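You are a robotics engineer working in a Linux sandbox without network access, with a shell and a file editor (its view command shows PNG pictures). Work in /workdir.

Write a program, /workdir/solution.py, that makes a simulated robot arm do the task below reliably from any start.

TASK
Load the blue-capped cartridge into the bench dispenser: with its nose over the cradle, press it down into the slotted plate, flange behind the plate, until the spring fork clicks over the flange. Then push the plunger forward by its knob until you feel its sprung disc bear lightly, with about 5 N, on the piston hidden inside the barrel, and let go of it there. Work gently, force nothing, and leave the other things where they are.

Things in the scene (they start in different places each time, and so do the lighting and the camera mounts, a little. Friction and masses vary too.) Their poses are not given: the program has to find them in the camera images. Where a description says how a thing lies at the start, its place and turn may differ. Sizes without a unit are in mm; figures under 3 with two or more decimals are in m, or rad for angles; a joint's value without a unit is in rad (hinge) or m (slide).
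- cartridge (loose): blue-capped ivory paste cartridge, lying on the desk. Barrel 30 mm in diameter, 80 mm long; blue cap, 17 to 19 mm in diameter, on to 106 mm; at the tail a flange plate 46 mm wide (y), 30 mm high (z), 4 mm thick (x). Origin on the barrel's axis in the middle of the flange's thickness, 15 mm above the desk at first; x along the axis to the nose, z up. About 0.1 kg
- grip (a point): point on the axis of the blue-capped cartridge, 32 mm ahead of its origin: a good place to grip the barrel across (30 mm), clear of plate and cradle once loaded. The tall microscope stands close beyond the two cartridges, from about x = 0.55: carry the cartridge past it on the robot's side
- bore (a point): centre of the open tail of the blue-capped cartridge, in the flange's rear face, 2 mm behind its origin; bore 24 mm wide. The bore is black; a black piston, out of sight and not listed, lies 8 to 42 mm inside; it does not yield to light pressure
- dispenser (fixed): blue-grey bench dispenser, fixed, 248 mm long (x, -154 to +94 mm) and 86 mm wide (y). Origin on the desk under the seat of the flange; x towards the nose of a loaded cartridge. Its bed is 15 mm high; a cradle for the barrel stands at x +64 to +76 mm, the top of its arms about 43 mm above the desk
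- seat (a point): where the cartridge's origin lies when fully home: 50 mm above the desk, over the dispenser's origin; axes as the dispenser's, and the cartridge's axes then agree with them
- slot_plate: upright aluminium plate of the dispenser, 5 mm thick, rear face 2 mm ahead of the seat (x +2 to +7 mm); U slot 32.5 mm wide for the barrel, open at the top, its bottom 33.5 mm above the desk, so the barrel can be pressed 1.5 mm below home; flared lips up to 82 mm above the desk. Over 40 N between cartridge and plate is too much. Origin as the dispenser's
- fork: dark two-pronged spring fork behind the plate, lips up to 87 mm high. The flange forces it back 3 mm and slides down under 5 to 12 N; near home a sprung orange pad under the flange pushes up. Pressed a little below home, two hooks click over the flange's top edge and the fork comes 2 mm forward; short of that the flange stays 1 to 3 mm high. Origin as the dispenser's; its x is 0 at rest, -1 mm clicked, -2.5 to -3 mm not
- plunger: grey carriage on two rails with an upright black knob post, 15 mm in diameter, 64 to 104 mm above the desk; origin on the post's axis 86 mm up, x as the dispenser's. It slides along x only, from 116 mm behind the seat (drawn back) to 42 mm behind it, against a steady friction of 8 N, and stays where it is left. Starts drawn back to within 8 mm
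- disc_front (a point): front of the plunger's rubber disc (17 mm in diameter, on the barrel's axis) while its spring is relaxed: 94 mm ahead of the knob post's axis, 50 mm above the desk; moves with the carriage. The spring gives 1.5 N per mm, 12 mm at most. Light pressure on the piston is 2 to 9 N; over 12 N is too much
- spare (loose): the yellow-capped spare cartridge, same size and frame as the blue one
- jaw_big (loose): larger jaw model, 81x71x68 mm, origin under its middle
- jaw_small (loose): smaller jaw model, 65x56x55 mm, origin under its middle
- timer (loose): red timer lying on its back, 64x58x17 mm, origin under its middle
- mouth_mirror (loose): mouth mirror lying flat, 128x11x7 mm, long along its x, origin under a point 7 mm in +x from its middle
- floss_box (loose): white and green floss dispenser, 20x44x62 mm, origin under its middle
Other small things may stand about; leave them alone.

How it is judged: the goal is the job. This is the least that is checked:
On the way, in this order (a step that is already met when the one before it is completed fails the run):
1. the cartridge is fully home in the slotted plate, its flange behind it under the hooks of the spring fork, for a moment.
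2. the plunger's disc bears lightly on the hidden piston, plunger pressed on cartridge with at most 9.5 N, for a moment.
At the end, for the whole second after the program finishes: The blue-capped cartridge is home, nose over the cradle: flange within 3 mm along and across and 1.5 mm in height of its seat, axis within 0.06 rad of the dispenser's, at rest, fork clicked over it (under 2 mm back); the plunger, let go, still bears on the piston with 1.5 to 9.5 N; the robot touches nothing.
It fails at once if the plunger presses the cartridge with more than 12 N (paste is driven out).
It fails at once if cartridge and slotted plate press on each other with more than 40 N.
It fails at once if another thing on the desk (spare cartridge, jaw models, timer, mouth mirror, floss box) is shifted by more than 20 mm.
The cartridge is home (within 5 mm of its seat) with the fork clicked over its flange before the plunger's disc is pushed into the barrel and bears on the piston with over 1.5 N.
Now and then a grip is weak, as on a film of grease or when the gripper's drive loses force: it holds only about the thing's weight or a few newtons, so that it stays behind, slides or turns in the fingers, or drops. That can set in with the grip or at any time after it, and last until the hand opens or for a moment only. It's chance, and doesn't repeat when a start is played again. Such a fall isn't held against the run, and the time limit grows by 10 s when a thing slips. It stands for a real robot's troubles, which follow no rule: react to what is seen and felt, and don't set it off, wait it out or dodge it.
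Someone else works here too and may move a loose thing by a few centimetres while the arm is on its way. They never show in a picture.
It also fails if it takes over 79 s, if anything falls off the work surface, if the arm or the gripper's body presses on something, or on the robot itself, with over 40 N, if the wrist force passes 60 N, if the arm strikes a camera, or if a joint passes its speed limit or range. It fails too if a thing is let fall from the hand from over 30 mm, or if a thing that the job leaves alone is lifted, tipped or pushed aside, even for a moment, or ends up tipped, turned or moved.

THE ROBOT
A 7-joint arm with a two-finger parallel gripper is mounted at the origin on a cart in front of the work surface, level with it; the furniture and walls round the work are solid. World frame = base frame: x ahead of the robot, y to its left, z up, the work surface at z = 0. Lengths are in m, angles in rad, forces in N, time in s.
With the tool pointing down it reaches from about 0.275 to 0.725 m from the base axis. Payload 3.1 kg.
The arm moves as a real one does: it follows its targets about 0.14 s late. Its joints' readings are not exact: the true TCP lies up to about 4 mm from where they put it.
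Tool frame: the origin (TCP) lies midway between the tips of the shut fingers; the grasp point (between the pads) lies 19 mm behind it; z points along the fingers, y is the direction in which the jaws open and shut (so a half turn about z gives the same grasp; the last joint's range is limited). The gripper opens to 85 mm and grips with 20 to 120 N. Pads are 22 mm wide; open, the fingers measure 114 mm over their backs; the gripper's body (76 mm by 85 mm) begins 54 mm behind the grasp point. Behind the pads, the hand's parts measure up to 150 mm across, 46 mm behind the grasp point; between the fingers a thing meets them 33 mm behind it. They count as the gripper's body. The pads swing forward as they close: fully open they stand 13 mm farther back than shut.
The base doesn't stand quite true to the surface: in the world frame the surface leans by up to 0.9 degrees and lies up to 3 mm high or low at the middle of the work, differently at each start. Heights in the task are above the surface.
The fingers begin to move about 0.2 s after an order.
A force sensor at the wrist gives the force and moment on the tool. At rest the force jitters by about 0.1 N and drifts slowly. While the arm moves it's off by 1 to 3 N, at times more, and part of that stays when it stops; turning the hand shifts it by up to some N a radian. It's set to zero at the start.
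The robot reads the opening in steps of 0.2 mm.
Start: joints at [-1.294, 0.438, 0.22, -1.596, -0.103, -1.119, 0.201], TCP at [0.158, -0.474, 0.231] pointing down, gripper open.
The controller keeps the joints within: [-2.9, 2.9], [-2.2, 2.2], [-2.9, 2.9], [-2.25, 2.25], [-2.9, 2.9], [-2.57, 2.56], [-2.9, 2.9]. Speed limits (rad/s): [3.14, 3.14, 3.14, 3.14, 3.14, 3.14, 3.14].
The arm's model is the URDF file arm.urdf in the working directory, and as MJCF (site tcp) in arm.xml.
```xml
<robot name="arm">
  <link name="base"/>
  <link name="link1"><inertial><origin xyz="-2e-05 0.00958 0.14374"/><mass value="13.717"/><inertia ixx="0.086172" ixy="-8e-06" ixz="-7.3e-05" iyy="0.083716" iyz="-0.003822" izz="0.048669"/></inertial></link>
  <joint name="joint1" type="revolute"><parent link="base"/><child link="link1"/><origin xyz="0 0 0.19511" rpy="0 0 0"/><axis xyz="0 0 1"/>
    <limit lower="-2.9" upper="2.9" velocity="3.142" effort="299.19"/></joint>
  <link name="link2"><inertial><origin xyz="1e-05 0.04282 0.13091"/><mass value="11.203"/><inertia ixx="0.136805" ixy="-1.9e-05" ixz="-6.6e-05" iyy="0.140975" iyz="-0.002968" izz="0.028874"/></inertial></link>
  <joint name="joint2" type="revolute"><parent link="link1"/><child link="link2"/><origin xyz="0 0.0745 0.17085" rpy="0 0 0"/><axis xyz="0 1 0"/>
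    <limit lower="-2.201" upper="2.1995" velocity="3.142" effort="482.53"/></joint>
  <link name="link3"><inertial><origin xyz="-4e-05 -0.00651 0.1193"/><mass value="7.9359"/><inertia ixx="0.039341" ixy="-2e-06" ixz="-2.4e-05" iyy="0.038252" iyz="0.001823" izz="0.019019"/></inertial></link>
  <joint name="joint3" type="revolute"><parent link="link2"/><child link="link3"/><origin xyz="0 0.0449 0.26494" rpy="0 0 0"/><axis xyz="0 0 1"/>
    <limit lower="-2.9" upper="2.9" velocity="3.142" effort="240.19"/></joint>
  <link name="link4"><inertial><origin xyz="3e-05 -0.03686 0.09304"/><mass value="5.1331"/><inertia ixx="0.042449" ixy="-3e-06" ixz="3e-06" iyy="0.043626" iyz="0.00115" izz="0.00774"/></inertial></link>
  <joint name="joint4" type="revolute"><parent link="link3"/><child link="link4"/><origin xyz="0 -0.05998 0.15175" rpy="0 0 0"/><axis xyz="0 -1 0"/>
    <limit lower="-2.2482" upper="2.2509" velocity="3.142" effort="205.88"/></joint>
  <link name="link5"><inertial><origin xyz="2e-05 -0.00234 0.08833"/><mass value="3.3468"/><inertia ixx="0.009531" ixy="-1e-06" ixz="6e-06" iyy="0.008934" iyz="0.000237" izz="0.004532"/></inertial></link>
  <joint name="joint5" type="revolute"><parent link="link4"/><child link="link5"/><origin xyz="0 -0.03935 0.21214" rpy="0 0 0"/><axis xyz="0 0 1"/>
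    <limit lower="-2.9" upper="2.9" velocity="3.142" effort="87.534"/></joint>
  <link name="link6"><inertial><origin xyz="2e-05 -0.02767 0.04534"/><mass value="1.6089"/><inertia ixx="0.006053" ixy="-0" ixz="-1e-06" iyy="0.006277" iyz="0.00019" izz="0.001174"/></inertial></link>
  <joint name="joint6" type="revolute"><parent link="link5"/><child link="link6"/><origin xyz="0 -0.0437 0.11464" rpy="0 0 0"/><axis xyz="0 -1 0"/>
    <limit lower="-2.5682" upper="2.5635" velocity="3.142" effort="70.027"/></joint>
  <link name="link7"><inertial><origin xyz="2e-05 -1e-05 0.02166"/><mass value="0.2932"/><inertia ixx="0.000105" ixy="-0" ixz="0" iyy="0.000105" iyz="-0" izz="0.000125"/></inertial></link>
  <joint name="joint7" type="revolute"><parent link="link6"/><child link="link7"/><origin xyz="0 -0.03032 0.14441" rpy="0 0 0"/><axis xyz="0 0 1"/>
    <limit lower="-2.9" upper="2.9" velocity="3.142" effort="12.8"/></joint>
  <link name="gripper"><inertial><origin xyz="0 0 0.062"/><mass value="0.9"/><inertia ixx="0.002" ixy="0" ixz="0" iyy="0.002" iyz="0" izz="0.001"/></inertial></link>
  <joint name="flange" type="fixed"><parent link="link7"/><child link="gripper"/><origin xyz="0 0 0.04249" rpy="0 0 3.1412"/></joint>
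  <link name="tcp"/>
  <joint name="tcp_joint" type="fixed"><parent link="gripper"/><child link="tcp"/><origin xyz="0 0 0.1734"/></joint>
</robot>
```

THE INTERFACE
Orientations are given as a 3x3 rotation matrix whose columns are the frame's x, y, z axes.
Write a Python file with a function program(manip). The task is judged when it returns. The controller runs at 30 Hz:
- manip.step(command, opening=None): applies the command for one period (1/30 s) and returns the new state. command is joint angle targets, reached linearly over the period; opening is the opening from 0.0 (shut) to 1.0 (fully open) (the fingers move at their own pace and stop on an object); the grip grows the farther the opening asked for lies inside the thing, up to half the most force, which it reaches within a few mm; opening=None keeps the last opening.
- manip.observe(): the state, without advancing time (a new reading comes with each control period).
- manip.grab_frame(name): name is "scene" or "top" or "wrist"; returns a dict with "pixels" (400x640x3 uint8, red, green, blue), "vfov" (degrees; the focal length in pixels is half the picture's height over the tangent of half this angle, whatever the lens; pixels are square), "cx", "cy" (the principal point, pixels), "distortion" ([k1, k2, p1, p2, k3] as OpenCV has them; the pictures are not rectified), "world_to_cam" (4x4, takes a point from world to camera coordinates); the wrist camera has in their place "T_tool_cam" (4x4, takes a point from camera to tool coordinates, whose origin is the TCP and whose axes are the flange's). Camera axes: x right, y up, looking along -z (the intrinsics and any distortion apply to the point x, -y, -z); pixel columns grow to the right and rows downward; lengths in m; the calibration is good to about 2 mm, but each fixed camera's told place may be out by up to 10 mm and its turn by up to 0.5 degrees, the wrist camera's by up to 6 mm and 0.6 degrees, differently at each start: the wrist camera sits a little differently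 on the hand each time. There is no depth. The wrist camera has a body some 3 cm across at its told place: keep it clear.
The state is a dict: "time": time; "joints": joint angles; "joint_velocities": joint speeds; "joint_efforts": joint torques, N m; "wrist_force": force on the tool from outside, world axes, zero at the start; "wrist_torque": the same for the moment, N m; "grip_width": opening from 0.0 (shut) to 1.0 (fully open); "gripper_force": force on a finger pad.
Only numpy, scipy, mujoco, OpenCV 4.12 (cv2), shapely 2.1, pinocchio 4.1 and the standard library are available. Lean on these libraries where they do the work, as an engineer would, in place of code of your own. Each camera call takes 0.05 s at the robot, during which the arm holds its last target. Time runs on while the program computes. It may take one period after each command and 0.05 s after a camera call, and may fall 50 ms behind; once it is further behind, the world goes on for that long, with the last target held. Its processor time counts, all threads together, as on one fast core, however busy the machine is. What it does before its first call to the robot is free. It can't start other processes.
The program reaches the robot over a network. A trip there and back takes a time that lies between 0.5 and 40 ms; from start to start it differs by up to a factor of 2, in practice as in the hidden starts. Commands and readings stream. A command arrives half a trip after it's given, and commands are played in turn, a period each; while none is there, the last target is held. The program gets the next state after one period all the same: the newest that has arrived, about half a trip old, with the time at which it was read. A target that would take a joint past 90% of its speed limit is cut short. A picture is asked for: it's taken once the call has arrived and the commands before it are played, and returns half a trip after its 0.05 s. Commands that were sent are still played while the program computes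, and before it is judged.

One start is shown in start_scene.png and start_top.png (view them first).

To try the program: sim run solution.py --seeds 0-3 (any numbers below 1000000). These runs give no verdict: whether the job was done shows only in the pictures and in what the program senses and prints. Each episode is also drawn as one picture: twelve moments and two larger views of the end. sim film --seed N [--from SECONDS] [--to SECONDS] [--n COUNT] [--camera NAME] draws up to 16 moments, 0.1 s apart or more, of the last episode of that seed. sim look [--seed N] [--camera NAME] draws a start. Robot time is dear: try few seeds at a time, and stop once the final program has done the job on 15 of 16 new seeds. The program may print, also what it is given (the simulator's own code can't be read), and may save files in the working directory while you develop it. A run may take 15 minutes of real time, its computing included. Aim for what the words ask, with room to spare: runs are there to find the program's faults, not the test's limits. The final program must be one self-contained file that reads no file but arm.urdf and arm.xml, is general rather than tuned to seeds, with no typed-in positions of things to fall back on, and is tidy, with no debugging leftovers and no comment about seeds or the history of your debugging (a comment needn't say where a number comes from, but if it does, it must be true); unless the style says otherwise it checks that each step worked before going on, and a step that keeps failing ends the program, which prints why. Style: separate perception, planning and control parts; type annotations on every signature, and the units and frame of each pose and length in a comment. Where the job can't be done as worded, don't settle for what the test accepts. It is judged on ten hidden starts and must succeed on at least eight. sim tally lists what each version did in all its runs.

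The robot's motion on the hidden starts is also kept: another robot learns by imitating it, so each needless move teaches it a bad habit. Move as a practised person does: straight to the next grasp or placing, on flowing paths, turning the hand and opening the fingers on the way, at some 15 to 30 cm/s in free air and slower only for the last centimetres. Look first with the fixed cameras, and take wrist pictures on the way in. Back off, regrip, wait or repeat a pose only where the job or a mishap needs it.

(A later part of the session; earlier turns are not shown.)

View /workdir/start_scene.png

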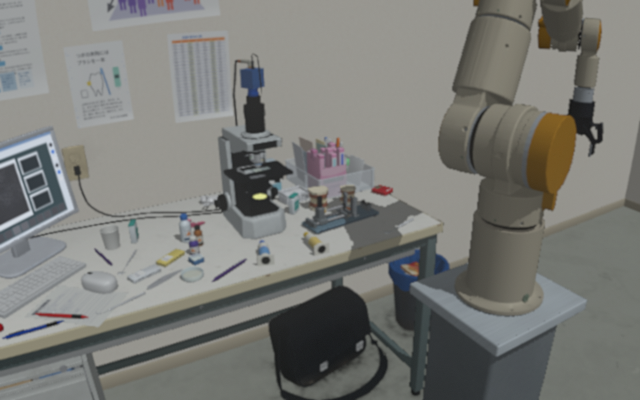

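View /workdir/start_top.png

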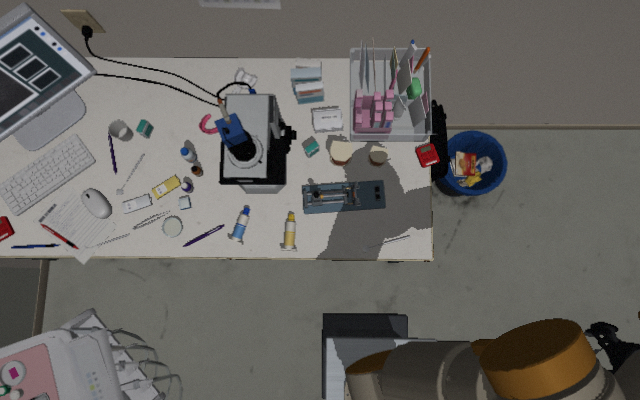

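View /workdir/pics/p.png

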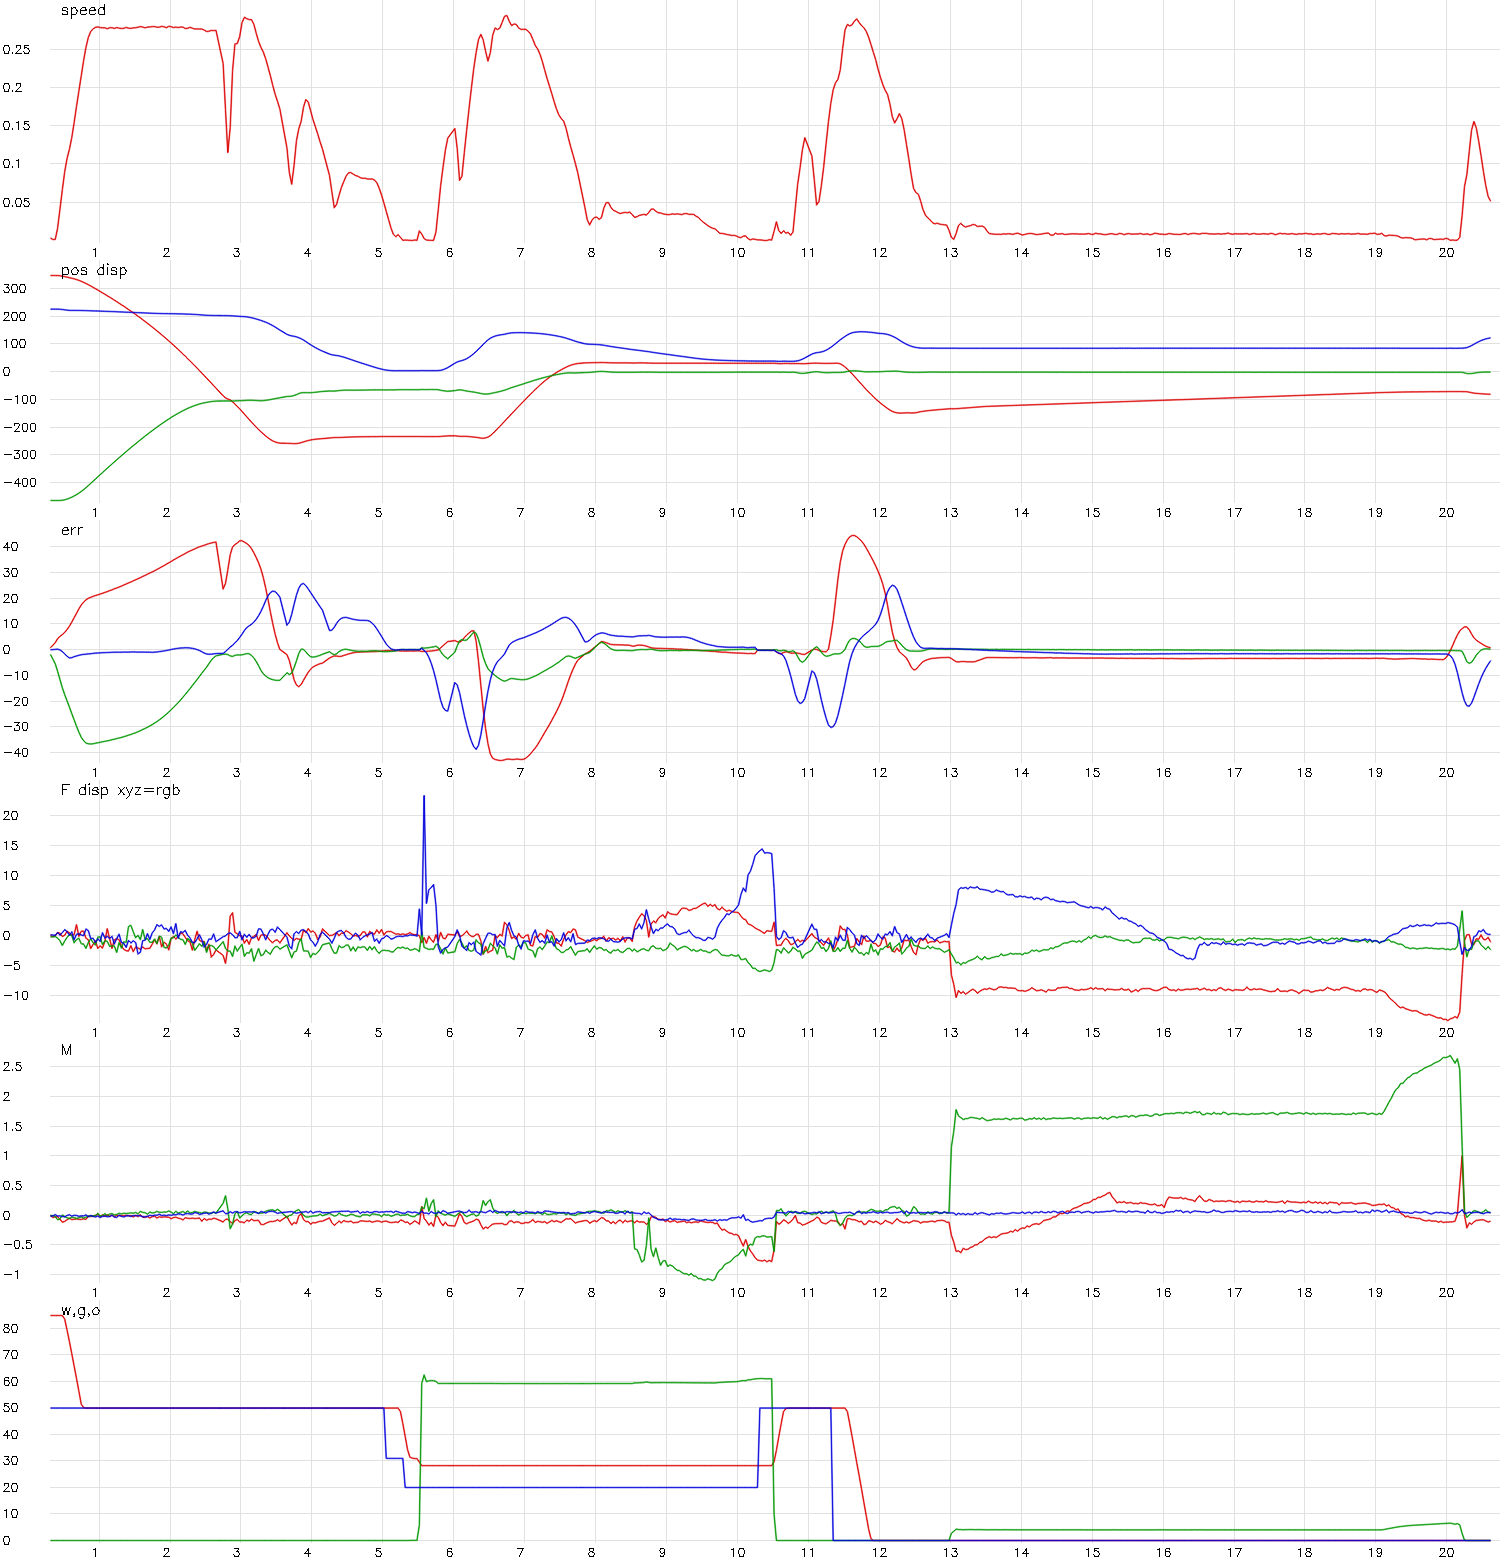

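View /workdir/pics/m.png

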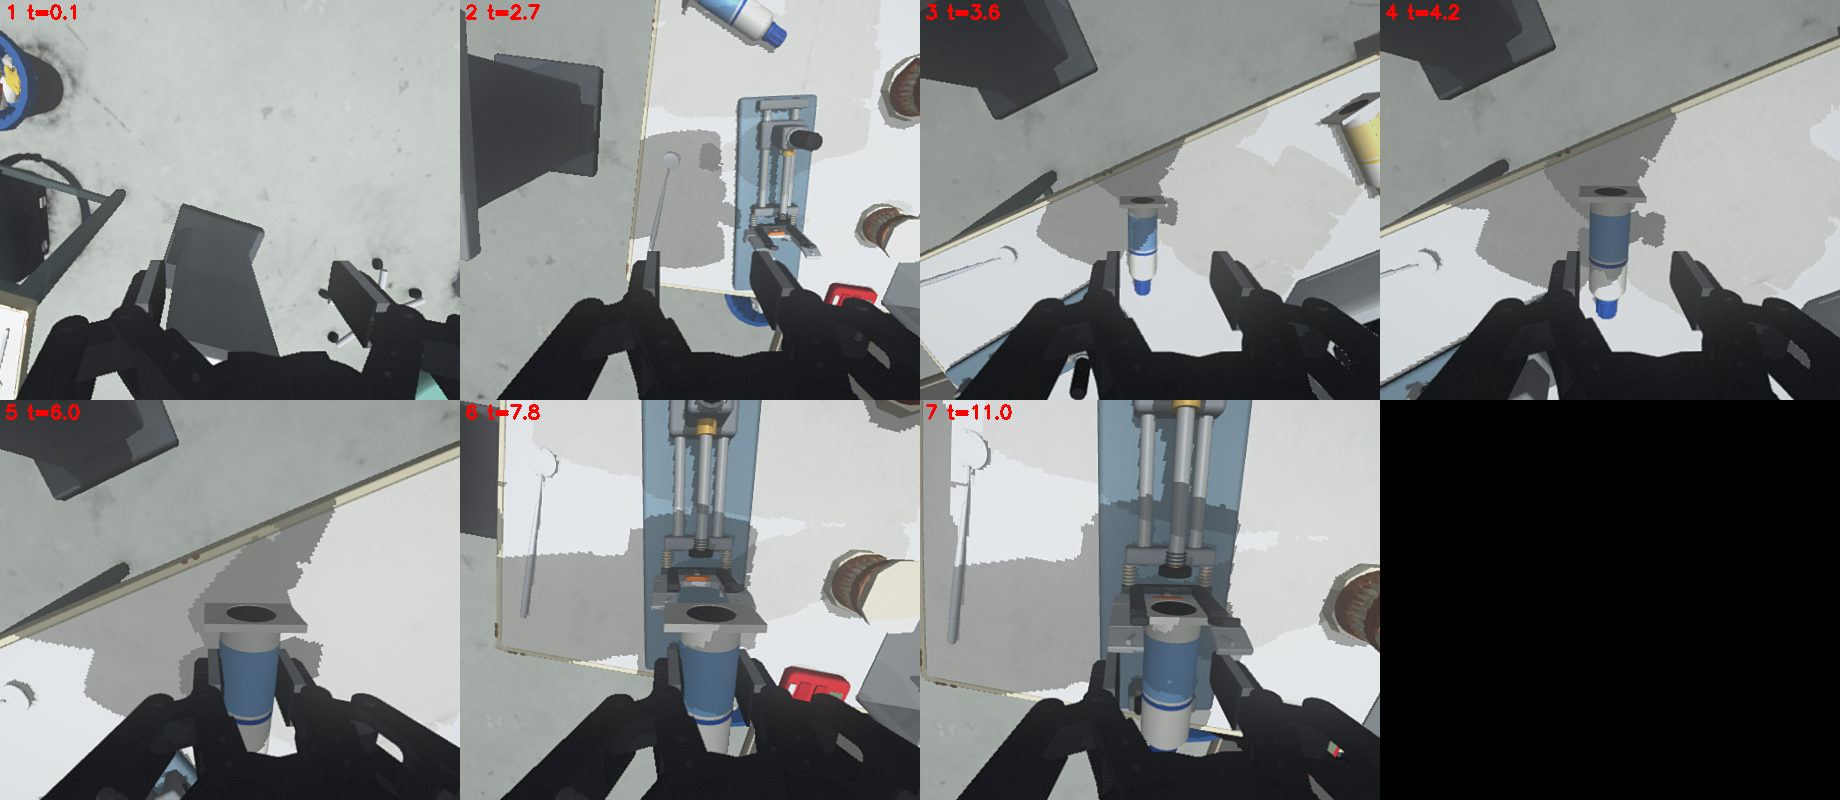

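```bash
cd /workdir && python3 - <<'EOF'
import ast,re
s=open('solution.py').read();t=ast.parse(s)
for n in ast.walk(t):
    if isinstance(n,ast.FunctionDef):
        if n.returns is None or any(a.annotation is None and a.arg!='self' for a in n.args.args):print('unannotated',n.name)
names=[n.name for n in ast.walk(t) if isinstance(n,(ast.FunctionDef,ast.ClassDef))]+[x.id for n in t.body if isinstance(n,ast.Assign) for x in ast.walk(n.targets[0]) if isinstance(x,ast.Name)]+[a.asname or a.name for n in t.body if isinstance(n,(ast.Import,ast.ImportFrom)) for a in n.names]
print('unused',[n for n in names if len(re.findall(r'\b'+n+r'\b',s))<2])
print(re.findall(r'.*(?:seed|debug|TODO|print\().*',s))
EOF
sim run solution.py --seeds 200-205
```

```text
unused ['program', 'annotations']
['                print(f"Trying again: {mishap}.")', '        print(f"Done: the fork has clicked and the disc bears on the piston with about {spring:.0f} N.")', '        print(f"Stopped: {failure}")']
seed 200: ran (22.29 s, 0.2 s of it while the program computed)
  peaks (forces smoothed over 0.04 s; joint_speed as a share of its limit): {'wrist_N': 17.47, 'joint_speed': 0.37}
  printed:
    Done: the fork has clicked and the disc bears on the piston with about 5 N.
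seed 201: ran (21.96 s, 0.24 s of it while the program computed)
  peaks (forces smoothed over 0.04 s; joint_speed as a share of its limit): {'wrist_N': 17.26, 'joint_speed': 0.32}
  printed:
    Trying again: the grip gave way on lifting.
    Done: the fork has clicked and the disc bears on the piston with about 5 N.
seed 202: ran (20.34 s, 0.09 s of it while the program computed)
  peaks (forces smoothed over 0.04 s; joint_speed as a share of its limit): {'wrist_N': 14.96, 'joint_speed': 0.28}
  printed:
    Done: the fork has clicked and the disc bears on the piston with about 5 N.
seed 203: ran (21.91 s, 0.16 s of it while the program computed)
  peaks (forces smoothed over 0.04 s; joint_speed as a share of its limit): {'wrist_N': 17.05, 'joint_speed': 0.28}; upsets: ['cartridge was moved 23 mm at 3.4 s']
  printed:
    Done: the fork has clicked and the disc bears on the piston with about 5 N.
seed 204: ran (19.83 s)
  peaks (forces smoothed over 0.04 s; joint_speed as a share of its limit): {'wrist_N': 16.79, 'joint_speed': 0.42}
  printed:
    Done: the fork has clicked and the disc bears on the piston with about 5 N.
seed 205: ran (21.55 s)
  peaks (forces smoothed over 0.04 s; joint_speed as a share of its limit): {'wrist_N': 17.13, 'joint_speed': 0.32}; upsets: ['cartridge was moved 21 mm at 3.1 s']
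  printed:
    Done: the fork has clicked and the disc bears on the piston with about 5 N.
seed 200 drawn, picture: /workdir/pics/film_42_200.png
seed 201 drawn, picture: /workdir/pics/film_42_201.png
seed 202 drawn, picture: /workdir/pics/film_42_202.png
seed 203 drawn, picture: /workdir/pics/film_42_203.png
seed 204 drawn, picture: /workdir/pics/film_42_204.png
seed 205 drawn, picture: /workdir/pics/film_42_205.png
6 run
```

```bash
cd /workdir && sim run solution.py --seeds 206-210
```

View /workdir/pics/film_42_201.png

```text
seed 206: ran (19.65 s, 0.25 s of it while the program computed)
  peaks (forces smoothed over 0.04 s; joint_speed as a share of its limit): {'wrist_N': 17.02, 'joint_speed': 0.34}; upsets: ['cartridge was moved 22 mm at 3.9 s']
  printed:
    Done: the fork has clicked and the disc bears on the piston with about 5 N.
seed 207: ran (22.0 s, 0.27 s of it while the program computed)
  peaks (forces smoothed over 0.04 s; joint_speed as a share of its limit): {'wrist_N': 16.85, 'joint_speed': 0.29}; upsets: ['cartridge was moved 16 mm at 3.5 s']
  printed:
    Done: the fork has clicked and the disc bears on the piston with about 5 N.
seed 208: ran (20.53 s, 0.25 s of it while the program computed)
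  peaks (forces smoothed over 0.04 s; joint_speed as a share of its limit): {'wrist_N': 17.04, 'joint_speed': 0.29}
  printed:
    Done: the fork has clicked and the disc bears on the piston with about 5 N.
seed 209: ran (20.47 s, 0.28 s of it while the program computed)
  peaks (forces smoothed over 0.04 s; joint_speed as a share of its limit): {'wrist_N': 17.15, 'joint_speed': 0.36}
  printed:
    Done: the fork has clicked and the disc bears on the piston with about 5 N.
seed 210: ran (22.26 s)
  peaks (forces smoothed over 0.04 s; joint_speed as a share of its limit): {'wrist_N': 17.76, 'joint_speed': 0.23}; upsets: ['cartridge was moved 23 mm at 3.4 s']
  printed:
    Done: the fork has clicked and the disc bears on the piston with about 5 N.
seed 206 drawn, picture: /workdir/pics/film_47_206.png
seed 207 drawn, picture: /workdir/pics/film_47_207.png
seed 208 drawn, picture: /workdir/pics/film_47_208.png
seed 209 drawn, picture: /workdir/pics/film_47_209.png
seed 210 drawn, picture: /workdir/pics/film_47_210.png
5 run
```

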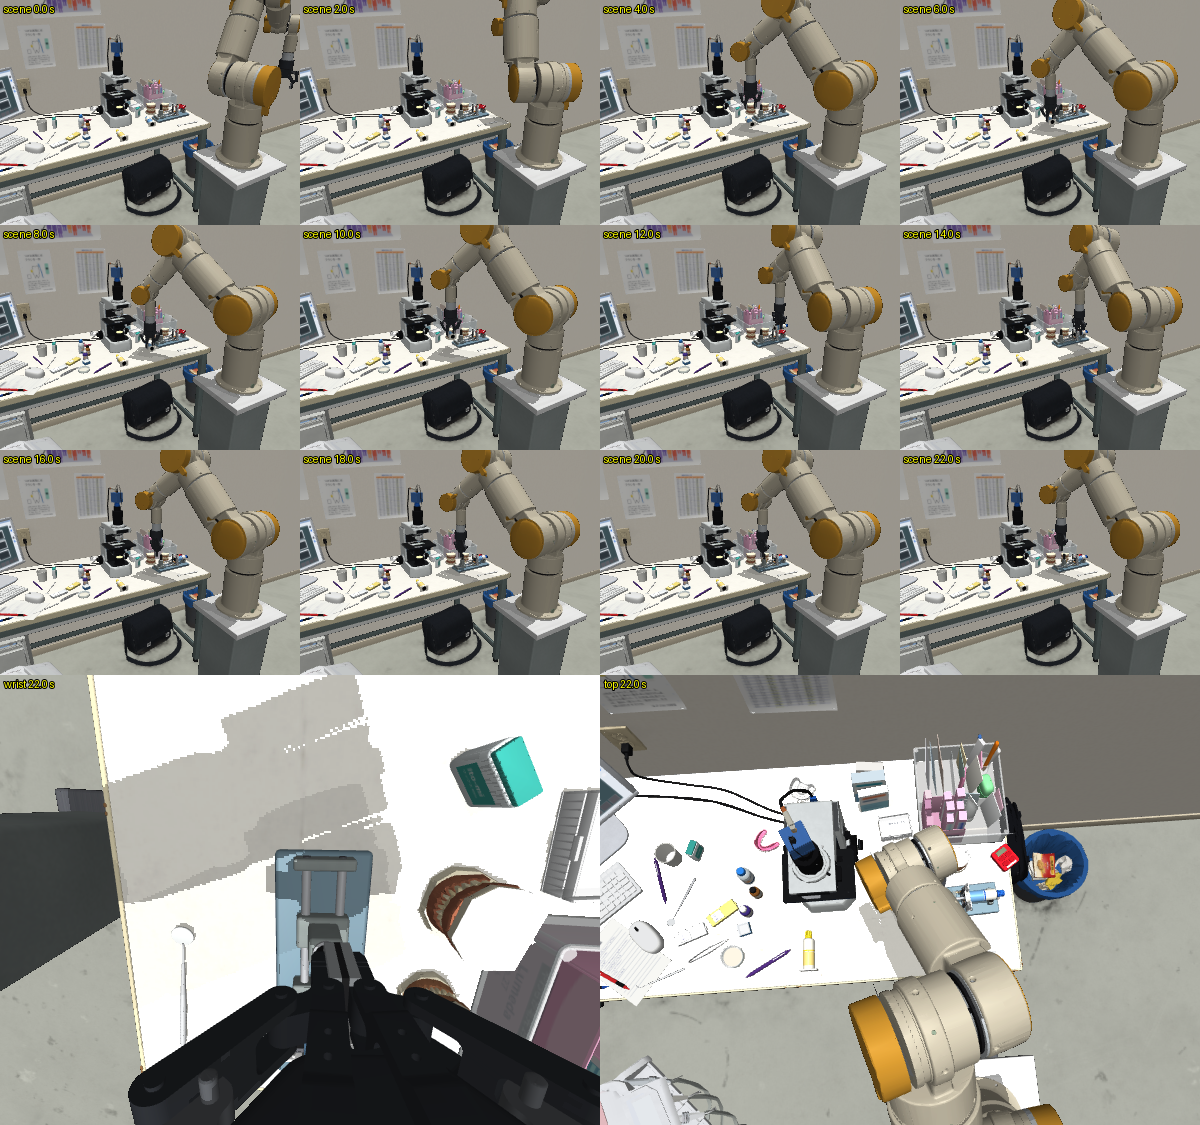

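```bash
cd /workdir && sim run solution.py --seeds 211-215; sim tally | tail -5
```

```text
seed 211: ran (21.57 s, 0.33 s of it while the program computed)
  peaks (forces smoothed over 0.04 s; joint_speed as a share of its limit): {'wrist_N': 19.14, 'joint_speed': 0.36}; upsets: ['cartridge was moved 22 mm at 3.7 s']
  printed:
    Done: the fork has clicked and the disc bears on the piston with about 5 N.
seed 212: ran (21.32 s, 0.25 s of it while the program computed)
  peaks (forces smoothed over 0.04 s; joint_speed as a share of its limit): {'wrist_N': 17.89, 'joint_speed': 0.3}
  printed:
    Done: the fork has clicked and the disc bears on the piston with about 5 N.
seed 213: ran (20.12 s, 0.27 s of it while the program computed)
  peaks (forces smoothed over 0.04 s; joint_speed as a share of its limit): {'wrist_N': 16.93, 'joint_speed': 0.23}
  printed:
    Done: the fork has clicked and the disc bears on the piston with about 5 N.
seed 214: ran (21.79 s, 0.26 s of it while the program computed)
  peaks (forces smoothed over 0.04 s; joint_speed as a share of its limit): {'wrist_N': 15.85, 'joint_speed': 0.21}; upsets: ['cartridge was moved 24 mm at 3.7 s']
  printed:
    Done: the fork has clicked and the disc bears on the piston with about 5 N.
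seed 215: ran (20.87 s)
  peaks (forces smoothed over 0.04 s; joint_speed as a share of its limit): {'wrist_N': 16.29, 'joint_speed': 0.32}; upsets: ['cartridge was moved 25 mm at 2.7 s']
  printed:
    Done: the fork has clicked and the disc bears on the piston with about 5 N.
seed 211 drawn, picture: /workdir/pics/film_52_211.png
seed 212 drawn, picture: /workdir/pics/film_52_212.png
seed 213 drawn, picture: /workdir/pics/film_52_213.png
seed 214 drawn, picture: /workdir/pics/film_52_214.png
seed 215 drawn, picture: /workdir/pics/film_52_215.png
5 run
version 15, dev/recorded.py: 1 runs, on seeds 8; peak wrist force 19 N, highest fall 33 mm, largest shift of a thing to be left alone 0 mm
version 16, dev/recorded.py: 1 runs, on seeds 9; peak wrist force 19 N, highest fall 29 mm, largest shift of a thing to be left alone 0 mm
version 17, dev/recorded.py: 1 runs, on seeds 11; peak wrist force 25 N, highest fall 155 mm, largest shift of a thing to be left alone 0 mm
version 18, dev/recorded.py: 4 runs, on seeds 100-103; peak wrist force 17 N, highest fall 0 mm, largest shift of a thing to be left alone 0 mm
version 19, solution.py as it stands: 16 runs, on seeds 200-215; peak wrist force 19 N, highest fall 0 mm, largest shift of a thing to be left alone 0 mm
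```

```bash
cd /workdir && python3 - <<'EOF'
import cv2,glob,numpy as np
T=[]
for s in range(200,216):
    im=cv2.imread(glob.glob(f'pics/film_*_{s}.png')[0]);c=cv2.resize(im[820:990,880:1060],None,fx=2.2,fy=2.2,interpolation=cv2.INTER_CUBIC)
    cv2.putText(c,str(s),(5,25),0,.8,(0,0,255),2);T.append(c)
cv2.imwrite('pics/ends.png',np.vstack([np.hstack(T[i:i+4]) for i in range(0,16,4)]))
EOF
sim film --seed 211 --from 8 --to 14 --n 12 --camera wrist; sim tally | head -8
```

```text
picture: /workdir/pics/part_1_211.png
versions 1-7: 22 runs
version 8, dev/recorded.py: 1 runs, on seeds 6; peak wrist force 31 N, highest fall 56 mm, largest shift of a thing to be left alone 0 mm
version 9, dev/recorded.py: 1 runs, on seeds 7; peak wrist force 16 N, highest fall 94 mm, largest shift of a thing to be left alone 0 mm
version 10, dev/recorded.py: 1 runs, on seeds 8; peak wrist force 32 N, highest fall 40 mm, largest shift of a thing to be left alone 0 mm
version 11, dev/recorded.py: 1 runs, on seeds 9; peak wrist force 2 N, highest fall 0 mm, largest shift of a thing to be left alone 0 mm
version 12, dev/recorded.py: 1 runs, on seeds 8; peak wrist force 6 N, highest fall 0 mm, largest shift of a thing to be left alone 0 mm
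version 13, dev/recorded.py: 1 runs, on seeds 9; peak wrist force 60 N, highest fall 28 mm, largest shift of a thing to be left alone 0 mm
version 14, dev/recorded.py: 1 runs, on seeds 10; peak wrist force 16 N, highest fall 6 mm, largest shift of a thing to be left alone 0 mm
```

View /workdir/pics/ends.png

View /workdir/pics/part_1_211.png

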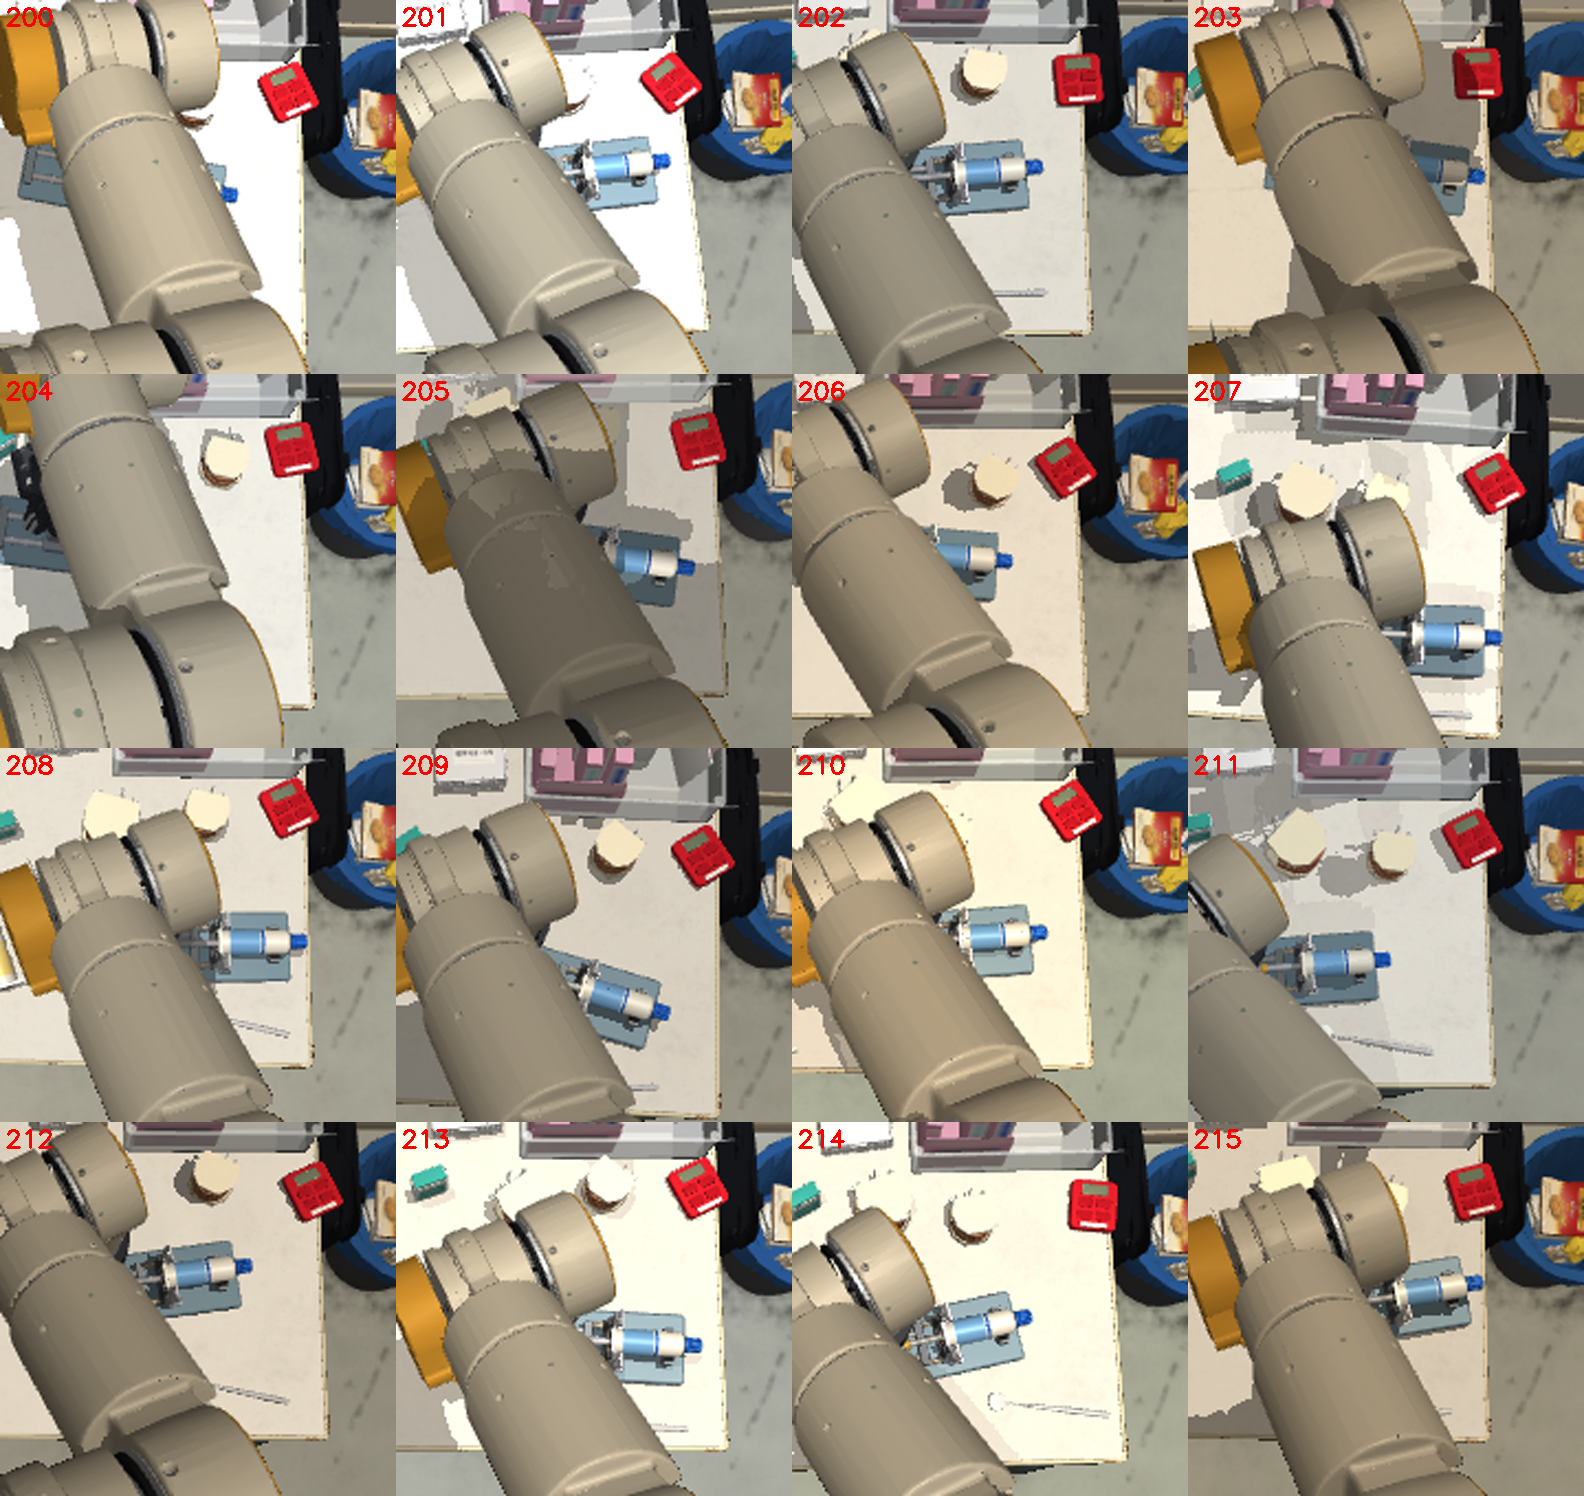

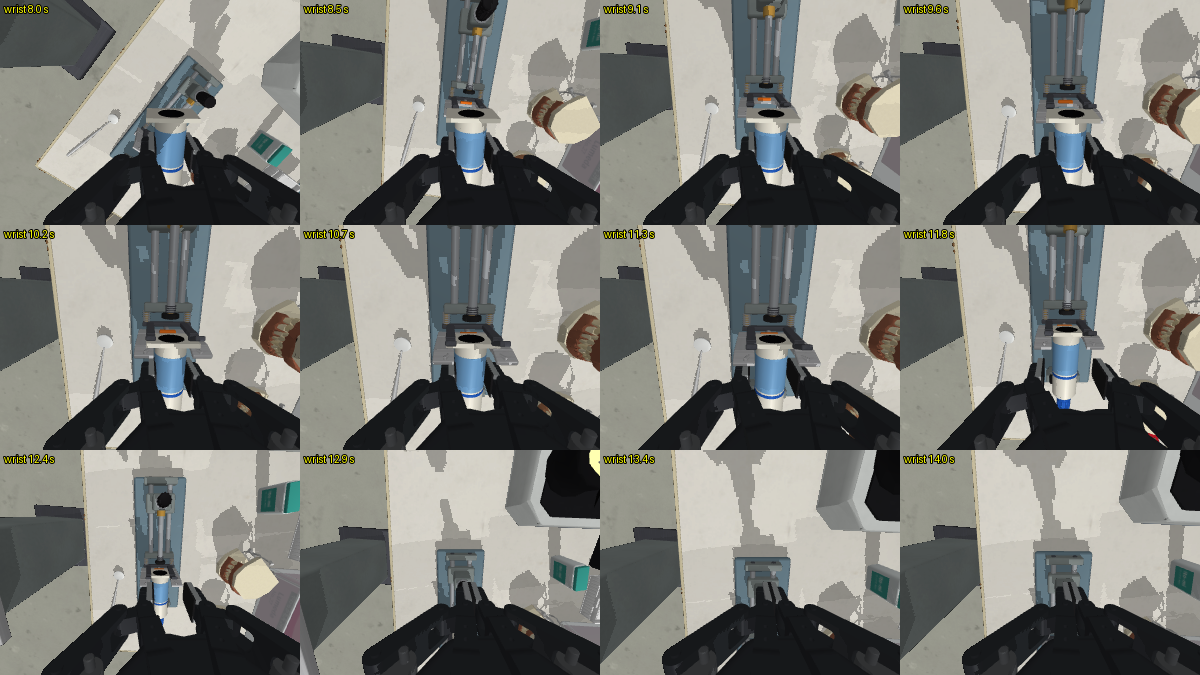

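```bash
cd /workdir && sim film --seed 200 --from 10.5 --to 13.5 --n 8 --camera wrist; sim film --seed 204 --from 10.5 --to 13.5 --n 8 --camera wrist; python3 -c "
import cv2,glob,numpy as np
cv2.imwrite('pics/two.png',np.vstack([cv2.imread(sorted(glob.glob(f'pics/part_*_{s}.png'))[-1]) for s in (200,204)]))"
```

```text
picture: /workdir/pics/part_2_200.png
picture: /workdir/pics/part_3_204.png
```

View /workdir/pics/two.png

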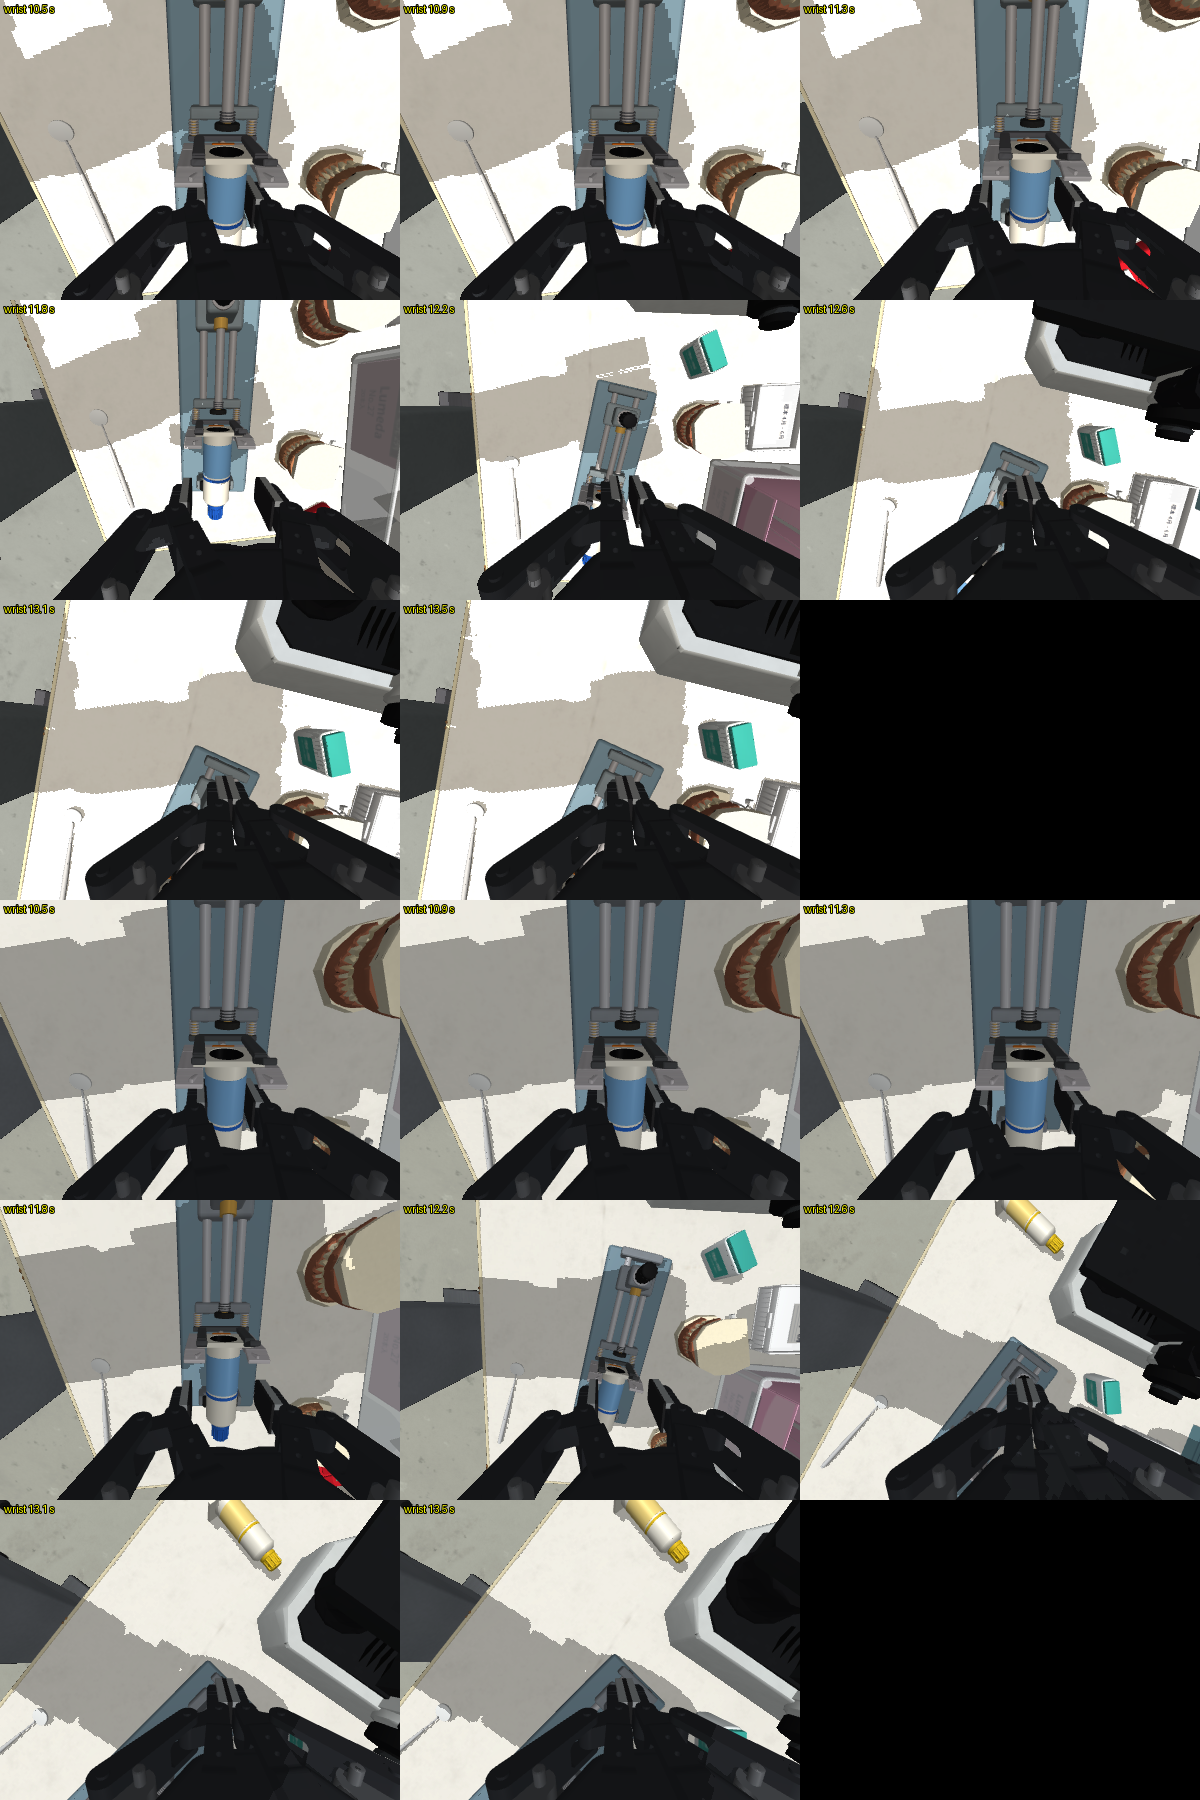

